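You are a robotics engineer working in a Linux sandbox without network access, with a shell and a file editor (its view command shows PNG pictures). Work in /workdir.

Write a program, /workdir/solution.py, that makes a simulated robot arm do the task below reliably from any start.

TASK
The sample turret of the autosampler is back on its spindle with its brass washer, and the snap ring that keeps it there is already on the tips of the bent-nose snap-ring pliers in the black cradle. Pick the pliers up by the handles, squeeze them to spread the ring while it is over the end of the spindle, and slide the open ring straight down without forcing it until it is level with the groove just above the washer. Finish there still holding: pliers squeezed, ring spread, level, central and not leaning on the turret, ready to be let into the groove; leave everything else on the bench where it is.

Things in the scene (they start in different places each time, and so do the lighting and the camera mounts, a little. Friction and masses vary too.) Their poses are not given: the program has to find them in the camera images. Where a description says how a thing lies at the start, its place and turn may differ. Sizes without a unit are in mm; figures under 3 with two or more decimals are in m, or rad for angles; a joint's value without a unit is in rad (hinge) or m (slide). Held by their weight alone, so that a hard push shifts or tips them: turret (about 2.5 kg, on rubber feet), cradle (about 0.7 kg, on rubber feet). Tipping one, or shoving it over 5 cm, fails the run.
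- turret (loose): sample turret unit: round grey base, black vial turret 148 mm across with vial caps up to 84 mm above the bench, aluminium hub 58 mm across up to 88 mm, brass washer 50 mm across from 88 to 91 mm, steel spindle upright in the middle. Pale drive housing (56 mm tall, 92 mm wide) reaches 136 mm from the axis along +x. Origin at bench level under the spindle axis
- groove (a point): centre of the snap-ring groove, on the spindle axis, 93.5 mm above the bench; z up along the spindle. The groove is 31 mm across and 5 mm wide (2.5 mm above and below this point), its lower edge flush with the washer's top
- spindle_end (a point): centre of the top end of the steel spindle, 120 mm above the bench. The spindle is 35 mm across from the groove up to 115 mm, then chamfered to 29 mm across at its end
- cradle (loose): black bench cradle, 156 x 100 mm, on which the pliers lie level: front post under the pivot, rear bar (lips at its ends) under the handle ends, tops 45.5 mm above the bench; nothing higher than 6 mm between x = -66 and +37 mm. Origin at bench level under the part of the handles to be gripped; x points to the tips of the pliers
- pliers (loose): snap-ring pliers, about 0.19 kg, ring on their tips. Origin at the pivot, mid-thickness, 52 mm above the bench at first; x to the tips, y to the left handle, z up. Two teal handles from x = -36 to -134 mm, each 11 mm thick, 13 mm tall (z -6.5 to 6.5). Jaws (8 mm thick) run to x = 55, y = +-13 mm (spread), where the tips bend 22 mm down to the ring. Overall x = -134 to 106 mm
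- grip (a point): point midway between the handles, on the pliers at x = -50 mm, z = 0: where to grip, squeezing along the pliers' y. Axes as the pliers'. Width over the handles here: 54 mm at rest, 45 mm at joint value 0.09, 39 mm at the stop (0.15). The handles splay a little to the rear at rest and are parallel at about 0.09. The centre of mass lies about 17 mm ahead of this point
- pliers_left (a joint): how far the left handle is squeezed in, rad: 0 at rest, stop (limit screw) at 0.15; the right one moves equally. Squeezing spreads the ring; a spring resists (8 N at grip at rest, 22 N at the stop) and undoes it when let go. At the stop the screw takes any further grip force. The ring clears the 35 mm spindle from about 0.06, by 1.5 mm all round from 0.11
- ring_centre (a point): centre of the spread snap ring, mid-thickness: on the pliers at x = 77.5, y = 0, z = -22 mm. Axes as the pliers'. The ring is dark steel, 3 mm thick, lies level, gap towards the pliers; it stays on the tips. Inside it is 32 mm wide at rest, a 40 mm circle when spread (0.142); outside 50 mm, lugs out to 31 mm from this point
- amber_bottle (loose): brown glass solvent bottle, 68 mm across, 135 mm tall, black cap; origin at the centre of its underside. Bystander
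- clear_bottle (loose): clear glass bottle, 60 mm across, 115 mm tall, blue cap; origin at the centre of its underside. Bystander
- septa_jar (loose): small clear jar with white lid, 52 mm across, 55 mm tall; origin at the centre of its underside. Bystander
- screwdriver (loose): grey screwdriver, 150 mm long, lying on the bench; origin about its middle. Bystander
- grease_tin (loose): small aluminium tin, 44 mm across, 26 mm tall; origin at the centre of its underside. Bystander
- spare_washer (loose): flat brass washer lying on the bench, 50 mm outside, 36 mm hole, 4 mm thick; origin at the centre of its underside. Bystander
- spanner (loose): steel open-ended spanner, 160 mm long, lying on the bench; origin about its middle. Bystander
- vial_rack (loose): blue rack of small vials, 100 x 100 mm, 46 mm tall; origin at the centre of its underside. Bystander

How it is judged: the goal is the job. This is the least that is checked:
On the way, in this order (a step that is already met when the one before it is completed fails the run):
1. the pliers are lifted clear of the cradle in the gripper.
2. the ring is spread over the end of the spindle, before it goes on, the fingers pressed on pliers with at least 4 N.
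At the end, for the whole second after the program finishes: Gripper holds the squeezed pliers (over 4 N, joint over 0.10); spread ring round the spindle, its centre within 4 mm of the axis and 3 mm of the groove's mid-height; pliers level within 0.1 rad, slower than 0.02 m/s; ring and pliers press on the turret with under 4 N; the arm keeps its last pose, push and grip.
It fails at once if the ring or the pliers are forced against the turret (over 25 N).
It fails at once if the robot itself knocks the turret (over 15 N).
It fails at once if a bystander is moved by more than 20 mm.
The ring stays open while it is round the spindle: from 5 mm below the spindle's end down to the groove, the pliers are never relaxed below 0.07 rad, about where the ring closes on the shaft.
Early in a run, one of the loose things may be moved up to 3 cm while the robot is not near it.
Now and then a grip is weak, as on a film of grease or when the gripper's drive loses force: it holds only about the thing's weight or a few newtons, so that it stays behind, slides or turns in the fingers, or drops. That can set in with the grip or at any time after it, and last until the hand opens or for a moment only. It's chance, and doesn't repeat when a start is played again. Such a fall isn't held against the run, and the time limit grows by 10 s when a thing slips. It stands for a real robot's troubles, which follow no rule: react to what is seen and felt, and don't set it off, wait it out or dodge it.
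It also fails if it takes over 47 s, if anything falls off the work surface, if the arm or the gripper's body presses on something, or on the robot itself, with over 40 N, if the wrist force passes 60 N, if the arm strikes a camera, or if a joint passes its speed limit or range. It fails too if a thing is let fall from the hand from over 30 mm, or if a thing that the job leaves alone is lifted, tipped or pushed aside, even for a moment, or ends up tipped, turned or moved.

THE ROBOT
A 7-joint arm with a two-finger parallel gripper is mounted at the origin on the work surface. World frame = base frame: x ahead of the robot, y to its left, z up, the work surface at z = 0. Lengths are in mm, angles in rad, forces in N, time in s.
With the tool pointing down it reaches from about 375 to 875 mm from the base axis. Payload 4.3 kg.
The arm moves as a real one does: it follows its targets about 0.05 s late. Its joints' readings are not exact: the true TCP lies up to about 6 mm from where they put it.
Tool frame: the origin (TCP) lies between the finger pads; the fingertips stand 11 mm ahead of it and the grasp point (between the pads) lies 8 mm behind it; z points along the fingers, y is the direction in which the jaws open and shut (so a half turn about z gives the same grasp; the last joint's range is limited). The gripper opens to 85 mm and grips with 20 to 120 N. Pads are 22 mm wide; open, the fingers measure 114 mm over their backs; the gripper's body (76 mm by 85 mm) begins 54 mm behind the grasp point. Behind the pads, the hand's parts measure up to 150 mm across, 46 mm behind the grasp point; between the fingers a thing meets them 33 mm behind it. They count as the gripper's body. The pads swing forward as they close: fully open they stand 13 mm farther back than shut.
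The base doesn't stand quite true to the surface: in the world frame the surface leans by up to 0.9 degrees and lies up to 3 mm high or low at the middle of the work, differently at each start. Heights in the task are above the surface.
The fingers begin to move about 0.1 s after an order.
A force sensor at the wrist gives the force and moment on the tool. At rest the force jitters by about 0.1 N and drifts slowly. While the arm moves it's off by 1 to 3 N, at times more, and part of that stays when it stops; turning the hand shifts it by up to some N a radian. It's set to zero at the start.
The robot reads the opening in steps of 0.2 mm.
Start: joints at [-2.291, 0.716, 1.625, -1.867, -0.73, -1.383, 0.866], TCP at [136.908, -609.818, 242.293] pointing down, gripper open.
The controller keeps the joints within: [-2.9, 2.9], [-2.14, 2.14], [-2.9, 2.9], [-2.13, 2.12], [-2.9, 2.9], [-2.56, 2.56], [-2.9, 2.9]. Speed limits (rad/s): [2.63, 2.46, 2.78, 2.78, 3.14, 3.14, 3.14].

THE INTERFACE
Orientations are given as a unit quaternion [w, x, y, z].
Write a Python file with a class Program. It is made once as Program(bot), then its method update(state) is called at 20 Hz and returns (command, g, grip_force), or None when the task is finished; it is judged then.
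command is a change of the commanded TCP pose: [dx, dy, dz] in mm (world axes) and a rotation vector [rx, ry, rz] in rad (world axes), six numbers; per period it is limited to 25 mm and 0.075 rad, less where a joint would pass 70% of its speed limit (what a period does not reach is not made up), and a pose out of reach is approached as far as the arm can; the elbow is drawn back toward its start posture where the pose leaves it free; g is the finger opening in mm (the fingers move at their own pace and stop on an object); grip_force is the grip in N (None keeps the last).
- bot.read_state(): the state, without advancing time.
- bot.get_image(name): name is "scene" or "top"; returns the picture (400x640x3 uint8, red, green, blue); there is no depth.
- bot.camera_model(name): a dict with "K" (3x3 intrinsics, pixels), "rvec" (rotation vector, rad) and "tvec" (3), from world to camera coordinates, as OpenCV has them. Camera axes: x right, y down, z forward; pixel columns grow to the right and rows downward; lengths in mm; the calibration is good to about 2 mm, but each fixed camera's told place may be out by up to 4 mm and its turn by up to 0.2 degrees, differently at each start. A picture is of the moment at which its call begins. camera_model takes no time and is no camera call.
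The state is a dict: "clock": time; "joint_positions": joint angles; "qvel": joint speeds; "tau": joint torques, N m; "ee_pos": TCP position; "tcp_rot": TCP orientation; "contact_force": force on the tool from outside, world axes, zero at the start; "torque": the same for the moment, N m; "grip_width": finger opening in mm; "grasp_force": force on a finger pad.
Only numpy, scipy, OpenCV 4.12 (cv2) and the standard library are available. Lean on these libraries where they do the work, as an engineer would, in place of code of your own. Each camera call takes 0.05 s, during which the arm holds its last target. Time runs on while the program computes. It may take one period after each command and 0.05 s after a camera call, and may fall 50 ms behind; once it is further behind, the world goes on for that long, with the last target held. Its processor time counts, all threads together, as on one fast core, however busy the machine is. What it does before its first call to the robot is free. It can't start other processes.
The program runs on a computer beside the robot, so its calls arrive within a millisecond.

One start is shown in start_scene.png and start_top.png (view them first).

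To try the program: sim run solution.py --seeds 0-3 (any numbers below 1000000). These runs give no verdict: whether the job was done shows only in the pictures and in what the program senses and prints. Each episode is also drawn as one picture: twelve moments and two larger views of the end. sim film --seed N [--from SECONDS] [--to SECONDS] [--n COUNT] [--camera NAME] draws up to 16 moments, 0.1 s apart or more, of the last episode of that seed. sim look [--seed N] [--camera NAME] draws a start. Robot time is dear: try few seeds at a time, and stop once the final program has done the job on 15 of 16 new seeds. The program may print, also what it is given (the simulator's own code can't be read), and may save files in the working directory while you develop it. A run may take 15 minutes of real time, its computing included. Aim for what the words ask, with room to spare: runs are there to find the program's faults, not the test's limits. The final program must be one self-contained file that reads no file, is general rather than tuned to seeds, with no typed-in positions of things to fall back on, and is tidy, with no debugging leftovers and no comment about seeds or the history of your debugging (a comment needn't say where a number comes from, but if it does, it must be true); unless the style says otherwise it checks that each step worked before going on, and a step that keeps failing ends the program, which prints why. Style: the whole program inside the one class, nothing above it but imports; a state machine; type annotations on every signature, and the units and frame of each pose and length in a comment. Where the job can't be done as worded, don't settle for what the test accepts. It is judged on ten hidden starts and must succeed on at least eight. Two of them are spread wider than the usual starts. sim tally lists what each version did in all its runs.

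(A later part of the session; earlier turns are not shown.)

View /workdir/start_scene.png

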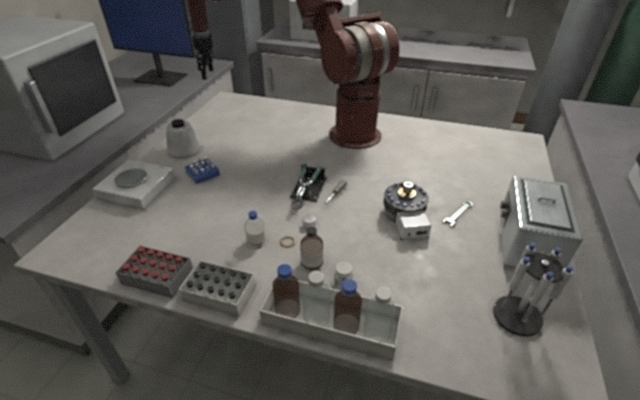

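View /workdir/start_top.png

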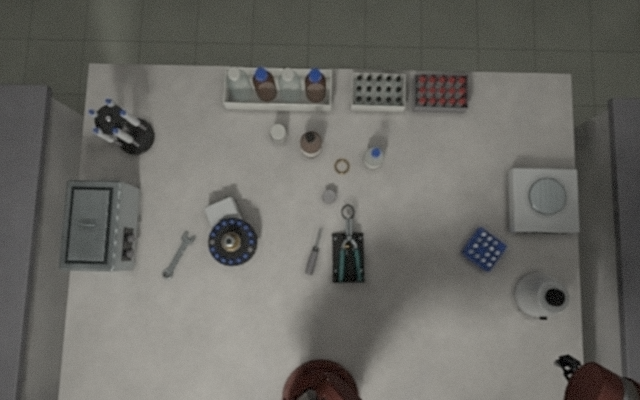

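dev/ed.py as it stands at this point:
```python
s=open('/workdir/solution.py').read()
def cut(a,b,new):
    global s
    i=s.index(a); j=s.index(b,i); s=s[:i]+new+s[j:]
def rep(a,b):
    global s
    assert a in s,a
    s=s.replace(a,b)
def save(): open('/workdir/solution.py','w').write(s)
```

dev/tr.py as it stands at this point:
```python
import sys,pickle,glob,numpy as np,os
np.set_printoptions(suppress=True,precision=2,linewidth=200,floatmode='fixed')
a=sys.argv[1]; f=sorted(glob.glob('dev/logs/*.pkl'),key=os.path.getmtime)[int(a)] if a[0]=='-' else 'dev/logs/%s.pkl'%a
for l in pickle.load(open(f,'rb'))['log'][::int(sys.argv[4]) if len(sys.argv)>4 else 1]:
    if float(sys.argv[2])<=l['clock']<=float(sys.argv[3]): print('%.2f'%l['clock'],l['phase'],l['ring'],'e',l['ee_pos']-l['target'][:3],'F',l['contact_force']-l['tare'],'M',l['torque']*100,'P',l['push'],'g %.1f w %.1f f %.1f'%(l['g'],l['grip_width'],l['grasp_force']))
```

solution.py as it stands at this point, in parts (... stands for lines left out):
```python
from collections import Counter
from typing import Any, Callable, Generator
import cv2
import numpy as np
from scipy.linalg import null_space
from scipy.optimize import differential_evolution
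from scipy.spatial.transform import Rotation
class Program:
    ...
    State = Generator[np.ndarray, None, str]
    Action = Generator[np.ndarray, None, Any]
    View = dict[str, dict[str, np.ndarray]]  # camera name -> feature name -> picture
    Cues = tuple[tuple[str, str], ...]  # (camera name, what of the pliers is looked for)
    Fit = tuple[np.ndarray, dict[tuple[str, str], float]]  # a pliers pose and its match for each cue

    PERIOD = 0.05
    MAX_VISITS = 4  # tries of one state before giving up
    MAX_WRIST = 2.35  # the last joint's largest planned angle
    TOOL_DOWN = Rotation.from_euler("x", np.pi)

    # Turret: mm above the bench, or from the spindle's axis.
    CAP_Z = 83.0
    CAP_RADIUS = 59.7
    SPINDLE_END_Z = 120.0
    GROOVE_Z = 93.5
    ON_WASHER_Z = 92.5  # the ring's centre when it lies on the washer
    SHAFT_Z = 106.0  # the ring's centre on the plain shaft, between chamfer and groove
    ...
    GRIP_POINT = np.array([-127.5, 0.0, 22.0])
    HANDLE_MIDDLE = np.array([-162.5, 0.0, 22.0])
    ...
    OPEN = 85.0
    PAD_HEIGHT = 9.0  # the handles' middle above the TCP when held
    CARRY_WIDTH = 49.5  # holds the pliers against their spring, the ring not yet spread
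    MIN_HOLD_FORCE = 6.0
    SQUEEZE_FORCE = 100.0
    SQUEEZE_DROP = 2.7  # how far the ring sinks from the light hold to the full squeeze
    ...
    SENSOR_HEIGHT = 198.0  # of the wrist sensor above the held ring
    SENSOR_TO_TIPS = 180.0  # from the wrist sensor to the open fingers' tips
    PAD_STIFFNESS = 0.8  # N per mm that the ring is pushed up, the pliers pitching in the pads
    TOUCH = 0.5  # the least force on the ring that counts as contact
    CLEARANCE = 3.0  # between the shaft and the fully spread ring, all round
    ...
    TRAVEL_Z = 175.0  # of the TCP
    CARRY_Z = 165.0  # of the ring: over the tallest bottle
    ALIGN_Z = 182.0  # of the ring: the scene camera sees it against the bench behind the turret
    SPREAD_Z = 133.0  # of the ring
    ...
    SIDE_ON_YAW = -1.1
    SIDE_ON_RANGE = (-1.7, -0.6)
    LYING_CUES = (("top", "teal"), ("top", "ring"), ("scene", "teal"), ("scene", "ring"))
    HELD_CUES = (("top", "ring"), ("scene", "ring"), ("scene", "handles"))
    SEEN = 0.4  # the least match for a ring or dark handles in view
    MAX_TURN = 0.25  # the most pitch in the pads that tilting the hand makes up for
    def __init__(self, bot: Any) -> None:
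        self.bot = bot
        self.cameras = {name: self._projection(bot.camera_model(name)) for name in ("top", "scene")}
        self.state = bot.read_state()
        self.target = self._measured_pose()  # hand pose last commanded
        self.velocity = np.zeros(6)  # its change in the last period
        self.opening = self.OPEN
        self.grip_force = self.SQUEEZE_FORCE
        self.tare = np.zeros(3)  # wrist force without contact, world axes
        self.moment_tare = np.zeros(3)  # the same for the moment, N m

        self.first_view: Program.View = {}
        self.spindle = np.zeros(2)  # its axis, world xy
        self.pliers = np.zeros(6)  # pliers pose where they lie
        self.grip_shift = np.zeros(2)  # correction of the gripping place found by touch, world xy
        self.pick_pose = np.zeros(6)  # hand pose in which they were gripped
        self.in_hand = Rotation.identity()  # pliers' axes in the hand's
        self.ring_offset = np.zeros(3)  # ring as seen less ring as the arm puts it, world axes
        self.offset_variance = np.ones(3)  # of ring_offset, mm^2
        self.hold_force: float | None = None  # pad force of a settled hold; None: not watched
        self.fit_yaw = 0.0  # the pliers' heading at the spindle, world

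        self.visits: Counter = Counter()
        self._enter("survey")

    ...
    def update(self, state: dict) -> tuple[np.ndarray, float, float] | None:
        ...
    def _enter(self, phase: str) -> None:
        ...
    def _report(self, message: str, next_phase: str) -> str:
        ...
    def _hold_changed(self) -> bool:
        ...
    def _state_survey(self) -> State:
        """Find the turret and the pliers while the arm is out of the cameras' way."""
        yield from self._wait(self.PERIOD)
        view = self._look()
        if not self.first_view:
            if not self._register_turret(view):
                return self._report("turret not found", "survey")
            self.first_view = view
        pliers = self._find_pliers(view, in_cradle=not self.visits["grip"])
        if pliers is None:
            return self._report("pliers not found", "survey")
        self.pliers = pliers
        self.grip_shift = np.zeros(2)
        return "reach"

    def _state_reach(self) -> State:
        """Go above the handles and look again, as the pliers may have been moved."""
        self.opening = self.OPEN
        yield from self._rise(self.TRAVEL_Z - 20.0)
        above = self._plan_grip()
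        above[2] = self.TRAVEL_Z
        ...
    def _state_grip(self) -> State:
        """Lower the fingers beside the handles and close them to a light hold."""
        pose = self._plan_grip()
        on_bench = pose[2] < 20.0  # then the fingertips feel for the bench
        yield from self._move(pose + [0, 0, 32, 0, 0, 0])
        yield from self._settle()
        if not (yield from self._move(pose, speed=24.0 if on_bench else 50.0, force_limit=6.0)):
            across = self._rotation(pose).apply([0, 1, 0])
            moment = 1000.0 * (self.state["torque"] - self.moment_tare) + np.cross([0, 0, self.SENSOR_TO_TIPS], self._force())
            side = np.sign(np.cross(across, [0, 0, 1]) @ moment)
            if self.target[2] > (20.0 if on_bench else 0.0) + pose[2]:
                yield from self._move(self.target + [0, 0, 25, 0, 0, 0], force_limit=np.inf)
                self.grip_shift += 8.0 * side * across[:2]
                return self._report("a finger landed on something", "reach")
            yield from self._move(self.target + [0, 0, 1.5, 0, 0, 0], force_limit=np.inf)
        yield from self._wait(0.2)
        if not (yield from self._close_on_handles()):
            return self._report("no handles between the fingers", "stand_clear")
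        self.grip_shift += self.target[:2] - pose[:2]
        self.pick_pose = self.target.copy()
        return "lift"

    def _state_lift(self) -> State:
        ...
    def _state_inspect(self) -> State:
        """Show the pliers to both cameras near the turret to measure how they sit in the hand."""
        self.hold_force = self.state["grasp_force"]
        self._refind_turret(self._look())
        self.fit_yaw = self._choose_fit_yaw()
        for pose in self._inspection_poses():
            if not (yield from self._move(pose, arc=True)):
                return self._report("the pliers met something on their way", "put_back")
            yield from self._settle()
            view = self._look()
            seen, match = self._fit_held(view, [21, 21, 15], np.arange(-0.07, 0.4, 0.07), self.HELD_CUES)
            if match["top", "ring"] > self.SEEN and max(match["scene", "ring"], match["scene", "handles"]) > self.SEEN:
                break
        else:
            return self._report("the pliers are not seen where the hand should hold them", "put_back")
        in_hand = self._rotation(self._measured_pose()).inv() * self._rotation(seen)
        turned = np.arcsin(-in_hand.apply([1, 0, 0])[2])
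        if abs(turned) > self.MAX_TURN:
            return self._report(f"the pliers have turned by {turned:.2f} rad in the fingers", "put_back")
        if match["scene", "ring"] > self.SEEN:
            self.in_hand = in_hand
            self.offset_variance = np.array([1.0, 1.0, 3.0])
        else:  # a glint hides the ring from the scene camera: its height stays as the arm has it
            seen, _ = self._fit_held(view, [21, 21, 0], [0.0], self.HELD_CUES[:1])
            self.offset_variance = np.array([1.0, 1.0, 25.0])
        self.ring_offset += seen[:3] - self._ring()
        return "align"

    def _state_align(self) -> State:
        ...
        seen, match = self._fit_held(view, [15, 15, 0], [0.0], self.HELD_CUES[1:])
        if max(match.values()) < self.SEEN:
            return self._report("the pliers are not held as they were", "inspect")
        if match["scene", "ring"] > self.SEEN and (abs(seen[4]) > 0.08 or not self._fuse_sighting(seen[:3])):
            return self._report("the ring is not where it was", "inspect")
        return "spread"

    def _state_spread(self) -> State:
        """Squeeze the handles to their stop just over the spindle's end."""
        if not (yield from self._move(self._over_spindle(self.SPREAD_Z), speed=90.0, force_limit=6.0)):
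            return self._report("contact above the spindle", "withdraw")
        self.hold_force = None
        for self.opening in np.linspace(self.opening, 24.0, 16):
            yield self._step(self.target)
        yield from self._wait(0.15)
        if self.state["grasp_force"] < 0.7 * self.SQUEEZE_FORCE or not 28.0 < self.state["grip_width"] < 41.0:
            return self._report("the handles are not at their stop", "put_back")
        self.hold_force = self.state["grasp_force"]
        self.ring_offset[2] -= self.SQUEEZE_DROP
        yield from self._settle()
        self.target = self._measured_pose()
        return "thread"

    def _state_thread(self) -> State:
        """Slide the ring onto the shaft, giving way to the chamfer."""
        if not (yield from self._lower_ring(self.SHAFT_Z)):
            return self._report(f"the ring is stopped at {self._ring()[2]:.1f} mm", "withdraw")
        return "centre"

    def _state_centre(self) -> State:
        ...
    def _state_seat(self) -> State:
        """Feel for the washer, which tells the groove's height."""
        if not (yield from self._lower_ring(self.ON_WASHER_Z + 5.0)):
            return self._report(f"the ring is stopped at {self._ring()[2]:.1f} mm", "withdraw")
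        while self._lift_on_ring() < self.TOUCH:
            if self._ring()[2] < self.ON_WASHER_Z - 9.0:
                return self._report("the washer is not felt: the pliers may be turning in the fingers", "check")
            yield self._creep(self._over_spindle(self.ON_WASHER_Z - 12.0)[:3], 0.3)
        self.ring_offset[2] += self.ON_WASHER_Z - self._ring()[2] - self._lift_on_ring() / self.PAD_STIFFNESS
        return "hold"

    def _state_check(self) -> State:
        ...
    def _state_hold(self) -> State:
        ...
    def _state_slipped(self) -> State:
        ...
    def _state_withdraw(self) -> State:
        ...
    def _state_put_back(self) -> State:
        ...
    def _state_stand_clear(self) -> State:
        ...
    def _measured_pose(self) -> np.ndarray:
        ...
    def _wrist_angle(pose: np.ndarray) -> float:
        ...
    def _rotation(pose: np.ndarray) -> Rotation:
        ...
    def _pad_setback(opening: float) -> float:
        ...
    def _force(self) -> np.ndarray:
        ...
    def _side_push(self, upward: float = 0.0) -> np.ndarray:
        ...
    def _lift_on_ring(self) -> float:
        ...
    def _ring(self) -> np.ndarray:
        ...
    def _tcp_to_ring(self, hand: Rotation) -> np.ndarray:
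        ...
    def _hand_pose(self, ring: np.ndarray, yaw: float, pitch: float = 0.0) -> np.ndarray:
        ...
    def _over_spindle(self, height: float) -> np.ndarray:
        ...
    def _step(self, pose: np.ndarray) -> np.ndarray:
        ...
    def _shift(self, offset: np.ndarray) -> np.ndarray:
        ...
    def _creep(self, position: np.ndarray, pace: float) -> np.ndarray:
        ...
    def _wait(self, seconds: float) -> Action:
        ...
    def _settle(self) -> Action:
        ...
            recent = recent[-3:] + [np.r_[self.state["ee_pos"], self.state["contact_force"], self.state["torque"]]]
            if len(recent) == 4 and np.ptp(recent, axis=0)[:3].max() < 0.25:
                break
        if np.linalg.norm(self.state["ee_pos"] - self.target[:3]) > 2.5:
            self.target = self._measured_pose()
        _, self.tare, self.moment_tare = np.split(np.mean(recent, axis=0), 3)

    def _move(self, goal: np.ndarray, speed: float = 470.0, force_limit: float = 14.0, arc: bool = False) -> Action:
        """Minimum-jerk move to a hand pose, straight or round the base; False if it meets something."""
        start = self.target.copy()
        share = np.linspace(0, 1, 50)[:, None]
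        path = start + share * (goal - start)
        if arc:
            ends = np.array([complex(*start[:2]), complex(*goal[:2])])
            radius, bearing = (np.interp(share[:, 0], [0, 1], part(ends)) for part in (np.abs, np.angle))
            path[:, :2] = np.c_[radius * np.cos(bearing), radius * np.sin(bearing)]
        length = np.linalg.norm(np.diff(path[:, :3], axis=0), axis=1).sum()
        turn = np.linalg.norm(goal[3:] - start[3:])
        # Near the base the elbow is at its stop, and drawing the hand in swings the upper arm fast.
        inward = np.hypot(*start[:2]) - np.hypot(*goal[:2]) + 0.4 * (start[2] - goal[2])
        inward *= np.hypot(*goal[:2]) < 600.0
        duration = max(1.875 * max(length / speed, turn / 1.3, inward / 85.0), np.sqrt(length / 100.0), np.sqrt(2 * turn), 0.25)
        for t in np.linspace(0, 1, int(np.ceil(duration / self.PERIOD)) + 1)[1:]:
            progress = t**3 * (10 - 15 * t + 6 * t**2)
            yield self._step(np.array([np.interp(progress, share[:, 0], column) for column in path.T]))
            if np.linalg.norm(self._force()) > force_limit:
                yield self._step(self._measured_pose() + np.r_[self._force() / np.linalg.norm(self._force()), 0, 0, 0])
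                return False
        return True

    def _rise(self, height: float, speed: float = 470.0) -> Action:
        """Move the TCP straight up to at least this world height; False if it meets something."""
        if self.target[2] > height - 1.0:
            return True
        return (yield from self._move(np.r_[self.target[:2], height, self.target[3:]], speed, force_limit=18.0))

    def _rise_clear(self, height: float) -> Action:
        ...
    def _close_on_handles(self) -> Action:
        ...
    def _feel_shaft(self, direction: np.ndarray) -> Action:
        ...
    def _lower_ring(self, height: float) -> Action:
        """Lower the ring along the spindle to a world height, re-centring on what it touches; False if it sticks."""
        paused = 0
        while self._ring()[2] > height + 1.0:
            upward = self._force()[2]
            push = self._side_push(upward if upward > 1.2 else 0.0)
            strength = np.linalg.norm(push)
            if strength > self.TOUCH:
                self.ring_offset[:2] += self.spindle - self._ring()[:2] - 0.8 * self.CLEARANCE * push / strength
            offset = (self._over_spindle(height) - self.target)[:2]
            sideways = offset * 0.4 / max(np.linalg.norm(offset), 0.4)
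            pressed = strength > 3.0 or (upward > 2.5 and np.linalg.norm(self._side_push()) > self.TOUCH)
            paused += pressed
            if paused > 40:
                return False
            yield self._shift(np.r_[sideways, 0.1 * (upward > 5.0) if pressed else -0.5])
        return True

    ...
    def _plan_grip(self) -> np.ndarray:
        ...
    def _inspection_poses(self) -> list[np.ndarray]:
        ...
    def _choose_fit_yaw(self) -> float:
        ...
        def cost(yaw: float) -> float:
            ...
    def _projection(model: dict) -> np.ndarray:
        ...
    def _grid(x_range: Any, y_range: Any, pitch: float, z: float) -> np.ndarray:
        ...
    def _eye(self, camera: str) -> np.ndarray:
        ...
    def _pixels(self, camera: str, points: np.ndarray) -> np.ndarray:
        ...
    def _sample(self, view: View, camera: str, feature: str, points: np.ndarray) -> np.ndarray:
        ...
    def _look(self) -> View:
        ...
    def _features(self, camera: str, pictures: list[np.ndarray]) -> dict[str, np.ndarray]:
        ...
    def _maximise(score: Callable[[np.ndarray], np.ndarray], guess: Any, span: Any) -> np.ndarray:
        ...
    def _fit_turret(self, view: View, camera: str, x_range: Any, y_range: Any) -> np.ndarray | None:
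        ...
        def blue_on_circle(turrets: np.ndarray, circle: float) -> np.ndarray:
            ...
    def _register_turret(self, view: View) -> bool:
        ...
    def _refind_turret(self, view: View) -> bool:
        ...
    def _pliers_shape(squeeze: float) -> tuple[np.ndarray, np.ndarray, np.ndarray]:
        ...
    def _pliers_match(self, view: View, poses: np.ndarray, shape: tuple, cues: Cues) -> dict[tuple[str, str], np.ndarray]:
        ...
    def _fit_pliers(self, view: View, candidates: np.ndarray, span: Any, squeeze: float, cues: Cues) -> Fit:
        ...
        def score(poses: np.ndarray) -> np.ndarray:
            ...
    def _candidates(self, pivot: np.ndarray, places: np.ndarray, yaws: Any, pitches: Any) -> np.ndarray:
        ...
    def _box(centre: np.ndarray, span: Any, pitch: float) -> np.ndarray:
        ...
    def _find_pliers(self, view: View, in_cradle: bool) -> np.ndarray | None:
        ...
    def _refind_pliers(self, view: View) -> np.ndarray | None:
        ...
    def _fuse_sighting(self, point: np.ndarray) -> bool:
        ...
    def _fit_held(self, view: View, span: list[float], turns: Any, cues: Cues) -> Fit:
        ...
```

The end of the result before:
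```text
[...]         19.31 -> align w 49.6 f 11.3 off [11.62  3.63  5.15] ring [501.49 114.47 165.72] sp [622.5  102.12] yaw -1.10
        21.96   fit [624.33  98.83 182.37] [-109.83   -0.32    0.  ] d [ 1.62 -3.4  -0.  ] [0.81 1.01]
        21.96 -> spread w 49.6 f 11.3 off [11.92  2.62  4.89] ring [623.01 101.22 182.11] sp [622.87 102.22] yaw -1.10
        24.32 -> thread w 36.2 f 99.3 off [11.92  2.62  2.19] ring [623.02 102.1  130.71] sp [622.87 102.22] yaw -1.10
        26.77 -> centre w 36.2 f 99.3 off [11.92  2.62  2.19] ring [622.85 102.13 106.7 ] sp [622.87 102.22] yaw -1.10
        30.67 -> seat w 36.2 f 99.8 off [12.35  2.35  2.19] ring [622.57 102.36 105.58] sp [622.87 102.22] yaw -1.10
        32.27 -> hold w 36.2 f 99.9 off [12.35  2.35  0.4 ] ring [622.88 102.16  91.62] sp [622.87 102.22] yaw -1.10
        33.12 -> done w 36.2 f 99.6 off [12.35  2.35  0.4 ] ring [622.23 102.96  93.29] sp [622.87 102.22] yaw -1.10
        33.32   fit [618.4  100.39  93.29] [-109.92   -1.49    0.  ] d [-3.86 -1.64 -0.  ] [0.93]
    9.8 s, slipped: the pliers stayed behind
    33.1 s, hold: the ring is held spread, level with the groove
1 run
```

```bash
cd /workdir; python3 - <<'E'
import pickle,glob,numpy as np,collections
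M=collections.defaultdict(list)
for f in glob.glob('dev/logs/*.pkl'):
    L=pickle.load(open(f,'rb'))['log']
    for ph in('reach','lift','inspect','align','spread'):
        v=[np.linalg.norm(l['contact_force']-l['tare']) for l in L if l['phase']==ph]
        if v: M[ph].append(max(v))
    v=[np.linalg.norm(l['contact_force']-l['tare']) for l in L if l['phase']=='grip' and l['g']==85 and l['ee_pos'][2]<64 and l['grasp_force']==0]
    if v: M['gripdown'].append(max(v))
for k in M: print(k,np.sort(M[k])[-5:].round(1))
import sys; sys.path.insert(0,'dev')
from ed import *
cut('''        view = self._look()
        if not self._refind_turret(view):
            return self._report("the turret is not seen"''','''    def _state_spread''','''        view = self._look()
        turret_seen = self._refind_turret(view)
        seen, match = self._fit_held(view, [15, 15, 0], [0.0], self.HELD_CUES[1:])
        if match["scene", "ring"] > self.SEEN:
            turning = abs(seen[4]) > 0.08
            agrees = not turning and self._fuse_sighting(seen[:3])
        else:
            turning, agrees = False, match["scene", "handles"] > self.SEEN
        if turret_seen and agrees:
            return "spread"
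        if not self.inspected_again:
            self.inspected_again = True
            return self._report("the sighting does not bear out the inspection", "inspect")
        if turning:
            return self._report("the pliers keep turning in the fingers", "put_back")
        return self._report("the sighting is unclear: going by the repeated inspection and by touch", "spread")

''')
rep('''        self.fit_yaw = 0.0''','''        self.inspected_again = False  # since the pliers were last gripped
        self.fit_yaw = 0.0''')
rep('''        self.pick_pose = self.target.copy()
''','''        self.pick_pose = self.target.copy()
        self.inspected_again = False
''')
cut('''            upward = self._force()[2]''','''            offset = (self._over_spindle(height)''','''            force = self._force()
            touching = np.linalg.norm(self._side_push()) > self.TOUCH or np.linalg.norm(force) > 4.0
            upward = force[2] if touching and force[2] > 1.2 else 0.0
            push = self._side_push(upward)
            strength = np.linalg.norm(push)
            if strength > self.TOUCH:
                self.ring_offset[:2] += self.spindle - self._ring()[:2] - 0.8 * self.CLEARANCE * push / strength
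''')
rep("pressed = strength > 3.0 or (upward > 2.5 and np.linalg.norm(self._side_push()) > self.TOUCH)","pressed = strength > 3.0 or upward > 2.5")
rep('''{self._ring()[2]:.1f} mm", "withdraw")
        return "centre"''','''{self._ring()[2]:.1f} mm", "withdraw")
        if self.state["clock"] > self.LATE:
            return self._report("no time left to centre by touch; the ring runs free on the shaft", "seat")
        return "centre"''')
rep('''    MAX_VISITS =''','''    LATE = 39.0  # after this, centring by touch may not fit into the time limit
    MAX_VISITS =''')
rep("force_limit: float = 14.0","force_limit: float = 18.0"); rep("speed, force_limit=18.0))","speed))")
rep("speed=90.0, force_limit=6.0","speed=90.0, force_limit=8.0")
save()
E
cat solution.py
```

```text
reach [5.2 5.4 5.4 5.6 6.3]
lift [4.5 4.6 4.6 4.8 6. ]
inspect [5.7 5.8 5.9 6.2 6.2]
align [3.6 3.7 3.8 3.9 3.9]
spread [2.4 2.5 2.5 2.5 2.7]
gripdown [2.  2.  2.2 2.6 2.8]
from collections import Counter
from typing import Any, Callable, Generator

import cv2
import numpy as np
from scipy.linalg import null_space
from scipy.optimize import differential_evolution
from scipy.spatial.transform import Rotation


class Program:
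    """Fits a snap ring over the turret's spindle with the pliers, as a state machine.

    survey -> reach -> grip -> lift -> inspect -> align -> spread -> thread -> centre -> seat
    Recovery states: slipped, check, withdraw, put_back, stand_clear.

    Each state is a generator: it yields one arm command per period and returns the next state.
    Lengths are in mm, angles in rad, forces in N, times in s. A pose is [x, y, z, yaw, pitch,
    roll] in the world frame. A hand pose is the TCP's, with the tool's axes turned so that z is
    up. A pliers pose has the pliers' axes and its origin at the ring's centre.
    """

    State = Generator[np.ndarray, None, str]
    Action = Generator[np.ndarray, None, Any]
    View = dict[str, dict[str, np.ndarray]]  # camera name -> feature name -> picture
    Cues = tuple[tuple[str, str], ...]  # (camera name, what of the pliers is looked for)
    Fit = tuple[np.ndarray, dict[tuple[str, str], float]]  # a pliers pose and its match for each cue

    PERIOD = 0.05
    LATE = 39.0  # after this, centring by touch may not fit into the time limit
    MAX_VISITS = 4  # tries of one state before giving up
    MAX_WRIST = 2.35  # the last joint's largest planned angle
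    TOOL_DOWN = Rotation.from_euler("x", np.pi)

    # Turret: mm above the bench, or from the spindle's axis.
    CAP_Z = 83.0
    CAP_RADIUS = 59.7
    SPINDLE_END_Z = 120.0
    GROOVE_Z = 93.5
    ON_WASHER_Z = 92.5  # the ring's centre when it lies on the washer
    SHAFT_Z = 106.0  # the ring's centre on the plain shaft, between chamfer and groove

    # Pliers: mm in their own axes, from the ring's centre.
    GRIP_POINT = np.array([-127.5, 0.0, 22.0])
    HANDLE_MIDDLE = np.array([-162.5, 0.0, 22.0])

    # Hand: mm and N.
    OPEN = 85.0
    PAD_HEIGHT = 9.0  # the handles' middle above the TCP when held
    CARRY_WIDTH = 49.5  # holds the pliers against their spring, the ring not yet spread
    MIN_HOLD_FORCE = 6.0
    SQUEEZE_FORCE = 100.0
    SQUEEZE_DROP = 2.7  # how far the ring sinks from the light hold to the full squeeze

    # Contact: mm and N.
    SENSOR_HEIGHT = 198.0  # of the wrist sensor above the held ring
    SENSOR_TO_TIPS = 180.0  # from the wrist sensor to the open fingers' tips
    PAD_STIFFNESS = 0.8  # N per mm that the ring is pushed up, the pliers pitching in the pads
    TOUCH = 0.5  # the least force on the ring that counts as contact
    CLEARANCE = 3.0  # between the shaft and the fully spread ring, all round

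    # Heights above the bench, mm.
    TRAVEL_Z = 175.0  # of the TCP
    CARRY_Z = 165.0  # of the ring: over the tallest bottle
    ALIGN_Z = 182.0  # of the ring: the scene camera sees it against the bench behind the turret
    SPREAD_Z = 133.0  # of the ring

    # World headings of the pliers at which the scene camera sees them side on and the wrist
    # leaves the ring in the top camera's view.
    SIDE_ON_YAW = -1.1
    SIDE_ON_RANGE = (-1.7, -0.6)

    LYING_CUES = (("top", "teal"), ("top", "ring"), ("scene", "teal"), ("scene", "ring"))
    HELD_CUES = (("top", "ring"), ("scene", "ring"), ("scene", "handles"))
    SEEN = 0.4  # the least match for a ring or dark handles in view
    MAX_TURN = 0.25  # the most pitch in the pads that tilting the hand makes up for

    def __init__(self, bot: Any) -> None:
        self.bot = bot
        self.cameras = {name: self._projection(bot.camera_model(name)) for name in ("top", "scene")}
        self.state = bot.read_state()
        self.target = self._measured_pose()  # hand pose last commanded
        self.velocity = np.zeros(6)  # its change in the last period
        self.opening = self.OPEN
        self.grip_force = self.SQUEEZE_FORCE
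        self.tare = np.zeros(3)  # wrist force without contact, world axes
        self.moment_tare = np.zeros(3)  # the same for the moment, N m

        self.first_view: Program.View = {}
        self.spindle = np.zeros(2)  # its axis, world xy
        self.pliers = np.zeros(6)  # pliers pose where they lie
        self.grip_shift = np.zeros(2)  # correction of the gripping place found by touch, world xy
        self.pick_pose = np.zeros(6)  # hand pose in which they were gripped
        self.in_hand = Rotation.identity()  # pliers' axes in the hand's
        self.ring_offset = np.zeros(3)  # ring as seen less ring as the arm puts it, world axes
        self.offset_variance = np.ones(3)  # of ring_offset, mm^2
        self.hold_force: float | None = None  # pad force of a settled hold; None: not watched
        self.inspected_again = False  # since the pliers were last gripped
        self.fit_yaw = 0.0  # the pliers' heading at the spindle, world

        self.visits: Counter = Counter()
        self._enter("survey")

    # ------------------------------------------------------------------ state machine

    def update(self, state: dict) -> tuple[np.ndarray, float, float] | None:
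        self.state = state
        if self.hold_force is not None and self._hold_changed():
            self.hold_force = None
            self._enter("slipped")
        while self.phase not in ("done", "failed"):
            try:
                return next(self.steps), self.opening, self.grip_force
            except StopIteration as result:
                self._enter(result.value)
        return None

    def _enter(self, phase: str) -> None:
        self.visits[phase] += 1
        if self.visits[phase] > self.MAX_VISITS:
            phase = self._report(f"giving up: '{phase}' keeps being needed", "failed")
        self.phase = phase
        if phase not in ("done", "failed"):
            self.steps = getattr(self, f"_state_{phase}")()

    def _report(self, message: str, next_phase: str) -> str:
        print(f"{self.state['clock']:.1f} s, {self.phase}: {message}")
        return next_phase

    def _hold_changed(self) -> bool:
        """The pad force follows the handles' width, so it changes when they move in the pads."""
        return abs(self.state["grasp_force"] - self.hold_force) > 0.2 * self.hold_force

    def _state_survey(self) -> State:
        """Find the turret and the pliers while the arm is out of the cameras' way."""
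        yield from self._wait(self.PERIOD)
        view = self._look()
        if not self.first_view:
            if not self._register_turret(view):
                return self._report("turret not found", "survey")
            self.first_view = view
        pliers = self._find_pliers(view, in_cradle=not self.visits["grip"])
        if pliers is None:
            return self._report("pliers not found", "survey")
        self.pliers = pliers
        self.grip_shift = np.zeros(2)
        return "reach"

    def _state_reach(self) -> State:
        """Go above the handles and look again, as the pliers may have been moved."""
        self.opening = self.OPEN
        yield from self._rise(self.TRAVEL_Z - 20.0)
        above = self._plan_grip()
        above[2] = self.TRAVEL_Z
        if not (yield from self._move(above, arc=True)):
            return self._report("the arm met something on its way", "failed")
        pliers = self._refind_pliers(self._look())
        if pliers is None:
            return self._report("pliers no longer where they were", "stand_clear")
        self.pliers = pliers
        return "grip"

    def _state_grip(self) -> State:
        """Lower the fingers beside the handles and close them to a light hold."""
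        pose = self._plan_grip()
        on_bench = pose[2] < 20.0  # then the fingertips feel for the bench
        yield from self._move(pose + [0, 0, 32, 0, 0, 0])
        yield from self._settle()
        if not (yield from self._move(pose, speed=24.0 if on_bench else 50.0, force_limit=6.0)):
            across = self._rotation(pose).apply([0, 1, 0])
            moment = 1000.0 * (self.state["torque"] - self.moment_tare) + np.cross([0, 0, self.SENSOR_TO_TIPS], self._force())
            side = np.sign(np.cross(across, [0, 0, 1]) @ moment)
            if self.target[2] > (20.0 if on_bench else 0.0) + pose[2]:
                yield from self._move(self.target + [0, 0, 25, 0, 0, 0], force_limit=np.inf)
                self.grip_shift += 8.0 * side * across[:2]
                return self._report("a finger landed on something", "reach")
            yield from self._move(self.target + [0, 0, 1.5, 0, 0, 0], force_limit=np.inf)
        yield from self._wait(0.2)
        if not (yield from self._close_on_handles()):
            return self._report("no handles between the fingers", "stand_clear")
        self.grip_shift += self.target[:2] - pose[:2]
        self.pick_pose = self.target.copy()
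        self.inspected_again = False
        return "lift"

    def _state_lift(self) -> State:
        """Lift the pliers straight up, clear of the cradle."""
        if not (yield from self._rise(self.TRAVEL_Z)):
            return self._report("the pliers are caught", "put_back")
        if self.state["grasp_force"] < self.MIN_HOLD_FORCE:
            return "slipped"
        return "inspect"

    def _state_inspect(self) -> State:
        """Show the pliers to both cameras near the turret to measure how they sit in the hand."""
        self.hold_force = self.state["grasp_force"]
        self._refind_turret(self._look())
        self.fit_yaw = self._choose_fit_yaw()
        for pose in self._inspection_poses():
            if not (yield from self._move(pose, arc=True)):
                return self._report("the pliers met something on their way", "put_back")
            yield from self._settle()
            view = self._look()
            seen, match = self._fit_held(view, [21, 21, 15], np.arange(-0.07, 0.4, 0.07), self.HELD_CUES)
            if match["top", "ring"] > self.SEEN and max(match["scene", "ring"], match["scene", "handles"]) > self.SEEN:
                break
        else:
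            return self._report("the pliers are not seen where the hand should hold them", "put_back")
        in_hand = self._rotation(self._measured_pose()).inv() * self._rotation(seen)
        turned = np.arcsin(-in_hand.apply([1, 0, 0])[2])
        if abs(turned) > self.MAX_TURN:
            return self._report(f"the pliers have turned by {turned:.2f} rad in the fingers", "put_back")
        if match["scene", "ring"] > self.SEEN:
            self.in_hand = in_hand
            self.offset_variance = np.array([1.0, 1.0, 3.0])
        else:  # a glint hides the ring from the scene camera: its height stays as the arm has it
            seen, _ = self._fit_held(view, [21, 21, 0], [0.0], self.HELD_CUES[:1])
            self.offset_variance = np.array([1.0, 1.0, 25.0])
        self.ring_offset += seen[:3] - self._ring()
        return "align"

    def _state_align(self) -> State:
        """Bring the ring over the spindle and sight the two against each other."""
        pose = self._over_spindle(self.ALIGN_Z)
        self.offset_variance[:2] += (8.0 * (pose[3] - self.target[3])) ** 2  # turning the hand blurs the inspection
        if not (yield from self._move(pose)):
            return self._report("the pliers met something on their way", "put_back")
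        yield from self._settle()
        view = self._look()
        turret_seen = self._refind_turret(view)
        seen, match = self._fit_held(view, [15, 15, 0], [0.0], self.HELD_CUES[1:])
        if match["scene", "ring"] > self.SEEN:
            turning = abs(seen[4]) > 0.08
            agrees = not turning and self._fuse_sighting(seen[:3])
        else:
            turning, agrees = False, match["scene", "handles"] > self.SEEN
        if turret_seen and agrees:
            return "spread"
        if not self.inspected_again:
            self.inspected_again = True
            return self._report("the sighting does not bear out the inspection", "inspect")
        if turning:
            return self._report("the pliers keep turning in the fingers", "put_back")
        return self._report("the sighting is unclear: going by the repeated inspection and by touch", "spread")

    def _state_spread(self) -> State:
        """Squeeze the handles to their stop just over the spindle's end."""
        if not (yield from self._move(self._over_spindle(self.SPREAD_Z), speed=90.0, force_limit=8.0)):
            return self._report("contact above the spindle", "withdraw")
        self.hold_force = None
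        for self.opening in np.linspace(self.opening, 24.0, 16):
            yield self._step(self.target)
        yield from self._wait(0.15)
        if self.state["grasp_force"] < 0.7 * self.SQUEEZE_FORCE or not 28.0 < self.state["grip_width"] < 41.0:
            return self._report("the handles are not at their stop", "put_back")
        self.hold_force = self.state["grasp_force"]
        self.ring_offset[2] -= self.SQUEEZE_DROP
        yield from self._settle()
        self.target = self._measured_pose()
        return "thread"

    def _state_thread(self) -> State:
        """Slide the ring onto the shaft, giving way to the chamfer."""
        if not (yield from self._lower_ring(self.SHAFT_Z)):
            return self._report(f"the ring is stopped at {self._ring()[2]:.1f} mm", "withdraw")
        if self.state["clock"] > self.LATE:
            return self._report("no time left to centre by touch; the ring runs free on the shaft", "seat")
        return "centre"

    def _state_centre(self) -> State:
        """Touch the shaft with three sides of the ring, none at its gap, and go to the middle."""
        middles = []
        for angle in self.fit_yaw + np.radians([60, 180, 300]):
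            direction = np.array([np.cos(angle), np.sin(angle), 0.0])
            middle = yield from self._feel_shaft(direction)
            if middle is None:
                return self._report("the shaft is not felt inside the ring", "withdraw")
            middles.append(middle)
        self.ring_offset[:2] += self.spindle - np.mean(middles, axis=0)
        for _ in range(10):
            yield self._creep(self._over_spindle(self.SHAFT_Z)[:3], 0.5)
        return "seat"

    def _state_seat(self) -> State:
        """Feel for the washer, which tells the groove's height."""
        if not (yield from self._lower_ring(self.ON_WASHER_Z + 5.0)):
            return self._report(f"the ring is stopped at {self._ring()[2]:.1f} mm", "withdraw")
        while self._lift_on_ring() < self.TOUCH:
            if self._ring()[2] < self.ON_WASHER_Z - 9.0:
                return self._report("the washer is not felt: the pliers may be turning in the fingers", "check")
            yield self._creep(self._over_spindle(self.ON_WASHER_Z - 12.0)[:3], 0.3)
        self.ring_offset[2] += self.ON_WASHER_Z - self._ring()[2] - self._lift_on_ring() / self.PAD_STIFFNESS
< truncated lines 299-585 >
...s[:, :2], axis=1)
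        distance = np.linalg.norm(rings[:, :2] - self.spindle, axis=1)
        twisted = abs(np.array([self._wrist_angle(np.r_[grip, yaw]) for grip in grips])) > self.MAX_WRIST + 0.2
        cost = distance - 0.4 * radius + 1000.0 * ((radius < 420.0) | (radius > 560.0) | (distance < 115.0) | twisted)
        patch = self._grid((-36, 37), (-36, 37), 6.0, 0.0).reshape(-1, 3)
        handles = rings + Rotation.from_euler("z", yaw).apply(self.HANDLE_MIDDLE - [20, 0, 0])
        for camera, points, weight in (("top", rings, 2000.0), ("scene", rings, 2000.0), ("scene", handles, 800.0)):
            grey = self._sample(self.first_view, camera, "grey", points[:, None] + patch)
            cost += weight * (np.maximum(np.percentile(grey, 90, axis=1), 0.7) - grey.mean(axis=1))
        first = rings[cost.argmin()]
        second = rings[(cost + 1000.0 * (np.linalg.norm(rings - first, axis=1) < 70.0) + abs(rings[:, 1])).argmin()]
        return [self._hand_pose(ring, yaw) for ring in (first, second)]

    def _choose_fit_yaw(self) -> float:
        """The pliers' heading at the spindle: within reach, clear of bottles, side on to the scene camera."""
        grid = self._grid(self.spindle[0] + np.array([-300, 300]), self.spindle[1] + np.array([-300, 300]), 5.0, 105.0)
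        coloured = np.maximum(*(self._sample(self.first_view, "top", name, grid) for name in ("blue", "brass"))) > 0.1
        bottles = grid[coloured & (np.linalg.norm(grid[..., :2] - self.spindle, axis=-1) > 110.0)][:, :2]

        def cost(yaw: float) -> float:
            pose = self._hand_pose(np.r_[self.spindle, self.GROOVE_Z], yaw)
            handles = self.spindle - np.outer([125, 170, 210], [np.cos(yaw), np.sin(yaw)])
            room = np.linalg.norm(bottles[:, None] - handles, axis=-1).min(initial=np.inf)
            return (abs(yaw - self.SIDE_ON_YAW) + 0.05 * max(0.0, abs(np.hypot(*pose[:2]) - 620.0) - 190.0)
                    + 0.04 * max(0.0, 85.0 - room) + 20.0 * max(0.0, abs(self._wrist_angle(pose)) - self.MAX_WRIST))

        return min(self.SIDE_ON_YAW + np.arange(-2.5, 2.5, 0.05), key=cost)

    # ------------------------------------------------------------------ vision

    @staticmethod
    def _projection(model: dict) -> np.ndarray:
        """3x4 matrix from world mm to pixels."""
        return model["K"] @ np.c_[Rotation.from_rotvec(np.ravel(model["rvec"])).as_matrix(), np.ravel(model["tvec"])]

    @staticmethod
    def _grid(x_range: Any, y_range: Any, pitch: float, z: float) -> np.ndarray:
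        """World points on a level plane, rows by columns by 3."""
        x, y = np.meshgrid(np.arange(*x_range, pitch), np.arange(*y_range, pitch))
        return np.dstack([x, y, np.full(x.shape, z)])

    def _eye(self, camera: str) -> np.ndarray:
        """The camera's place, world."""
        return -np.linalg.solve(self.cameras[camera][:, :3], self.cameras[camera][:, 3])

    def _pixels(self, camera: str, points: np.ndarray) -> np.ndarray:
        image = points @ self.cameras[camera][:, :3].T + self.cameras[camera][:, 3]
        return (image[..., :2] / image[..., 2:]).astype(np.float32)

    def _sample(self, view: View, camera: str, feature: str, points: np.ndarray) -> np.ndarray:
        """A feature's values at a two-dimensional array of world points."""
        return cv2.remap(view[camera][feature], self._pixels(camera, points), None, cv2.INTER_CUBIC)

    def _look(self) -> View:
        """Take two pictures with each camera and turn them into feature pictures."""
        shots = [{camera: self.bot.get_image(camera) for camera in self.cameras} for _ in range(2)]
        self.state = self.bot.read_state()
        return {camera: self._features(camera, [shot[camera] for shot in shots]) for camera in self.cameras}

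    def _features(self, camera: str, pictures: list[np.ndarray]) -> dict[str, np.ndarray]:
        """Brightness and colour strengths, as shares of the bare bench's brightness."""
        image = np.mean(pictures, axis=0, dtype=np.float32)
        bench = self._pixels(camera, self._grid((250, 900), (-450, 450), 20.0, 0.0))
        colours = cv2.remap(image, bench, None, cv2.INTER_LINEAR).reshape(-1, 3)
        image /= np.median(colours[colours[:, 1] >= np.median(colours[:, 1])], axis=0)
        red, green, blue = cv2.split(cv2.GaussianBlur(image, (0, 0), 0.8))
        grey = cv2.GaussianBlur(cv2.cvtColor(image, cv2.COLOR_RGB2GRAY), (0, 0), 0.6)
        return {
            "grey": grey,
            "teal": np.maximum(green - red - np.maximum(blue - green, 0), 0) * (0.65 / np.maximum(grey, 0.65)) ** 2,
            "blue": np.maximum(blue - np.maximum(red, green), 0),
            "brass": red - blue,
        }

    @staticmethod
    def _maximise(score: Callable[[np.ndarray], np.ndarray], guess: Any, span: Any) -> np.ndarray:
        """The parameters within guess +- span that score best; score takes one set per row."""
        guess, span = np.array(guess, float), np.array(span, float)
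        return differential_evolution(
            lambda columns: -score(columns.T), np.c_[guess - span, guess + span], popsize=14, maxiter=90,
            tol=3e-4, polish=False, vectorized=True, updating="deferred", rng=0).x

    def _fit_turret(self, view: View, camera: str, x_range: Any, y_range: Any) -> np.ndarray | None:
        """The spindle's world xy within these ranges, from the circle of blue caps round the washer."""
        pitch = 3.0
        margin = np.array([-75.0, 75.0])
        grid = self._grid(x_range + margin, y_range + margin, pitch, self.CAP_Z)
        radius = pitch * np.hypot(*np.mgrid[-25:26, -25:26])
        caps, deck, washer = ((abs(radius - middle) < 6.0) * 1.0 for middle in (self.CAP_RADIUS, 41.0, 21.0))
        blue, brass = (cv2.filter2D(self._sample(view, camera, name, grid), -1, band / band.sum() - deck / deck.sum())
                       for name, band in (("blue", caps), ("brass", washer)))
        match = np.minimum(blue, 2 * brass)[25:-25, 25:-25]
        if match.max() < 0.01:
            return None
        guess = grid[25:-25, 25:-25].reshape(-1, 3)[match.argmax()]

        def blue_on_circle(turrets: np.ndarray, circle: float) -> np.ndarray:
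            x, y, turn = turrets.T[..., None]
            angle = turn + np.arange(16) * np.pi / 8
            points = np.dstack([x + circle * np.cos(angle), y + circle * np.sin(angle), np.full(angle.shape, self.CAP_Z)])
            return self._sample(view, camera, "blue", points)

        # Caps with some other blue thing next to them in the picture are left out.
        turns = np.array([[guess[0], guess[1], turn] for turn in (-0.25, 0.0, 0.25)])
        clean = blue_on_circle(turns, 90.0).max(axis=0) < 0.6 * np.median(blue_on_circle(turns, self.CAP_RADIUS)) + 0.02
        if clean.sum() < 6:
            return None
        return self._maximise(lambda turrets: blue_on_circle(turrets, self.CAP_RADIUS)[:, clean].mean(axis=1),
                              turns[1], [8.0, 8.0, 0.25])[:2]

    def _register_turret(self, view: View) -> bool:
        """Find the turret from above, and shift the scene camera's model to agree about it."""
        top = self._fit_turret(view, "top", (250, 950), (-600, 600))
        if top is None:
            return False
        self.spindle = top
        if not self._refind_turret(view):
            return False
        self.cameras["scene"][:, 3] += self.cameras["scene"][:, :2] @ (self.spindle - top)
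        self.spindle = top
        return True

    def _refind_turret(self, view: View) -> bool:
        """Update the spindle's place with the scene camera, from which the arm does not hide it."""
        found = self._fit_turret(view, "scene", *(self.spindle[:, None] + [-50.0, 50.0]))
        if found is not None:
            self.spindle = found
        return found is not None

    @staticmethod
    def _pliers_shape(squeeze: float) -> tuple[np.ndarray, np.ndarray, np.ndarray]:
        """Model points at a joint value, mm in the pliers' frame.

        They are: along the handles' lit tops; on, inside and outside the ring; on and outside the handles' rear parts.
        """
        splay = Rotation.from_euler("z", squeeze - 0.09)
        handles = [splay.apply(np.c_[np.linspace(front, -129, 10), np.full(10, y), np.full(10, z)]) + [-77.5, 0, 22]
                   for front, y, z in ((-41, 17.0, 4.0), (-78, 17.0, 0.0), (-78, 45.0, 0.0))]
        angle = np.linspace(0.13, 2.35, 10)
        outward = np.c_[np.cos(angle), np.sin(angle), np.zeros(10)]
        far_end = np.array([22.5, 0, 0])  # about which the ring's halves open
        bend = Rotation.from_euler("z", (0.142 - squeeze) * 55 / 45)
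        arcs = [bend.apply(radius * outward - far_end) + far_end for radius in (22.5, 12.5, 32.5)]
        return tuple(np.vstack([np.r_[half, half * [1, -1, 1]] for half in halves])
                     for halves in (handles[:1], arcs, handles[1:]))

    def _pliers_match(self, view: View, poses: np.ndarray, shape: tuple, cues: Cues) -> dict[tuple[str, str], np.ndarray]:
        """How well each of the pliers poses matches each cue: 0 not at all, about 1 in plain view."""
        axes = self._rotation(poses).as_matrix().transpose(0, 2, 1)
        points = dict(zip(("teal", "ring", "handles"), shape))
        match = {}
        for camera, cue in cues:
            values = self._sample(view, camera, "teal" if cue == "teal" else "grey", points[cue] @ axes + poses[:, None, :3])
            if cue == "teal":
                match[camera, cue] = values.mean(axis=1) / 0.12
                continue
            on, *sides = np.split(values, 3 if cue == "ring" else 2, axis=1)
            beside = np.min(sides, axis=0)
            darker = np.maximum((beside - on) / np.maximum(beside, 0.5), -0.05)
            match[camera, cue] = darker.mean(axis=1) / (0.3 if cue == "ring" else 0.45)
        return match

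    def _fit_pliers(self, view: View, candidates: np.ndarray, span: Any, squeeze: float, cues: Cues) -> Fit:
        """The best of the candidate pliers poses, refined within +- span, and its match for each cue."""
        shape = self._pliers_shape(squeeze)

        def score(poses: np.ndarray) -> np.ndarray:
            return sum(self._pliers_match(view, poses, shape, cues).values())

        scores = np.concatenate([score(part) for part in np.array_split(candidates, 1 + len(candidates) // 2000)])
        pose = self._maximise(score, candidates[scores.argmax()], span)
        return pose, {cue: float(value[0]) for cue, value in self._pliers_match(view, pose[None], shape, cues).items()}

    def _candidates(self, pivot: np.ndarray, places: np.ndarray, yaws: Any, pitches: Any) -> np.ndarray:
        """Pliers poses with the point `pivot` of theirs at each world place, at each yaw and pitch."""
        angles = np.array([(yaw, pitch, 0.0) for yaw in yaws for pitch in pitches])
        rings = places.reshape(-1, 1, 3) - Rotation.from_euler("ZYX", angles).apply(pivot)
        return np.dstack([rings, np.broadcast_to(angles, rings.shape)]).reshape(-1, 6)

    @staticmethod
    def _box(centre: np.ndarray, span: Any, pitch: float) -> np.ndarray:
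        """A lattice of world points within centre +- span."""
        axes = [pitch * np.arange(-(half // pitch), half // pitch + 1) for half in span]
        return centre + np.stack(np.meshgrid(*axes), axis=-1).reshape(-1, 3)

    def _find_pliers(self, view: View, in_cradle: bool) -> np.ndarray | None:
        """The pose of the pliers lying anywhere in the work area."""
        grid = self._grid((150, 950), (-650, 650), 3.0, 52.0)
        teal = self._sample(view, "top", "teal", grid)
        stripes = cv2.morphologyEx(teal, cv2.MORPH_TOPHAT, np.ones((9, 9), np.uint8))
        peak = grid.reshape(-1, 3)[cv2.GaussianBlur(stripes**2, (0, 0), 9.0).argmax()]
        teal = teal * (np.linalg.norm(grid - peak, axis=-1) < 85.0)
        middle = grid[teal >= 0.4 * teal.max()].mean(axis=0)
        headings = self._candidates(self.HANDLE_MIDDLE, self._box(middle, [6, 6, 0], 3.0), np.arange(-np.pi, np.pi, 0.03), [0.0])
        pose, _ = self._fit_pliers(view, headings, [6, 6, 0, 0.06, 0, 0], 0.0, self.LYING_CUES[:2])
        eye = self._eye("top")
        middle = pose[:3] + self._rotation(pose).apply(self.HANDLE_MIDDLE)
        rises, tilt = (np.arange(-20.0, 21.0, 2.0), 0.0) if in_cradle else (np.arange(-56.0, 60.0, 3.0), 0.1)
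        ray = middle + np.outer(rises, (eye - middle) / (eye - middle)[2])
        heights = self._candidates(self.HANDLE_MIDDLE, ray, [pose[3]], tilt * np.arange(-4, 4.1, 0.5))
        span = np.array([4, 4, 4, 0.03, 0, 0]) if in_cradle else np.array([8, 8, 8, 0.06, tilt, 0.3])
        pose, match = self._fit_pliers(view, heights, span, 0.0, self.LYING_CUES)
        return pose if match["top", "teal"] > 0.35 and match["scene", "teal"] > 0.12 else None

    def _refind_pliers(self, view: View) -> np.ndarray | None:
        """The pose of the pliers near where they lay and at the same height, by the scene camera."""
        cues = self.LYING_CUES[2:]
        middle = self.pliers[:3] + self._rotation(self.pliers).apply(self.HANDLE_MIDDLE)
        nearby = self._candidates(self.HANDLE_MIDDLE, self._box(middle, [40, 40, 0], 4.0),
                                  self.pliers[3] + 0.04 * np.arange(-6, 7), [self.pliers[4]])
        pose, match = self._fit_pliers(view, nearby, [6, 6, 0, 0.05, 0, 0], 0.0, cues)
        if match["scene", "teal"] < 0.15:
            return None
        as_before = sum(self._pliers_match(view, self.pliers[None], self._pliers_shape(0.0), cues).values())[0]
        return self.pliers if as_before > 0.8 * sum(match.values()) else pose

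    def _fuse_sighting(self, point: np.ndarray) -> bool:
        """Kalman update of ring_offset by the scene camera's ray through a world point; False if they disagree."""
        normals = null_space((point - self._eye("scene"))[None]).T
        miss = normals @ (point - self._ring())
        prior = np.diag(self.offset_variance)
        weighted = np.linalg.solve(normals @ prior @ normals.T + 2.5 * np.eye(2), miss)
        if miss @ weighted > 4.0**2:
            return False
        self.ring_offset += prior @ normals.T @ weighted
        return True

    def _fit_held(self, view: View, span: list[float], turns: Any, cues: Cues) -> Fit:
        """The held pliers' pose: within +- span of where the arm puts them, pitched in the pads by about one of `turns`."""
        axes = self._rotation(self._measured_pose()) * self.in_hand
        yaw, pitch, _ = axes.as_euler("ZYX")
        squeeze = np.clip(0.09 + (45.0 - self.state["grip_width"]) / 120.0, 0.0, 0.15)
        grips = self._box(self._ring() + axes.apply(self.GRIP_POINT), span, 3.0)
        nearby = self._candidates(self.GRIP_POINT, grips, [yaw], pitch + np.array(turns))
        return self._fit_pliers(view, nearby, [4, 4, min(span[2], 9.0), 0, 0.12, 0], squeeze, cues)
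```

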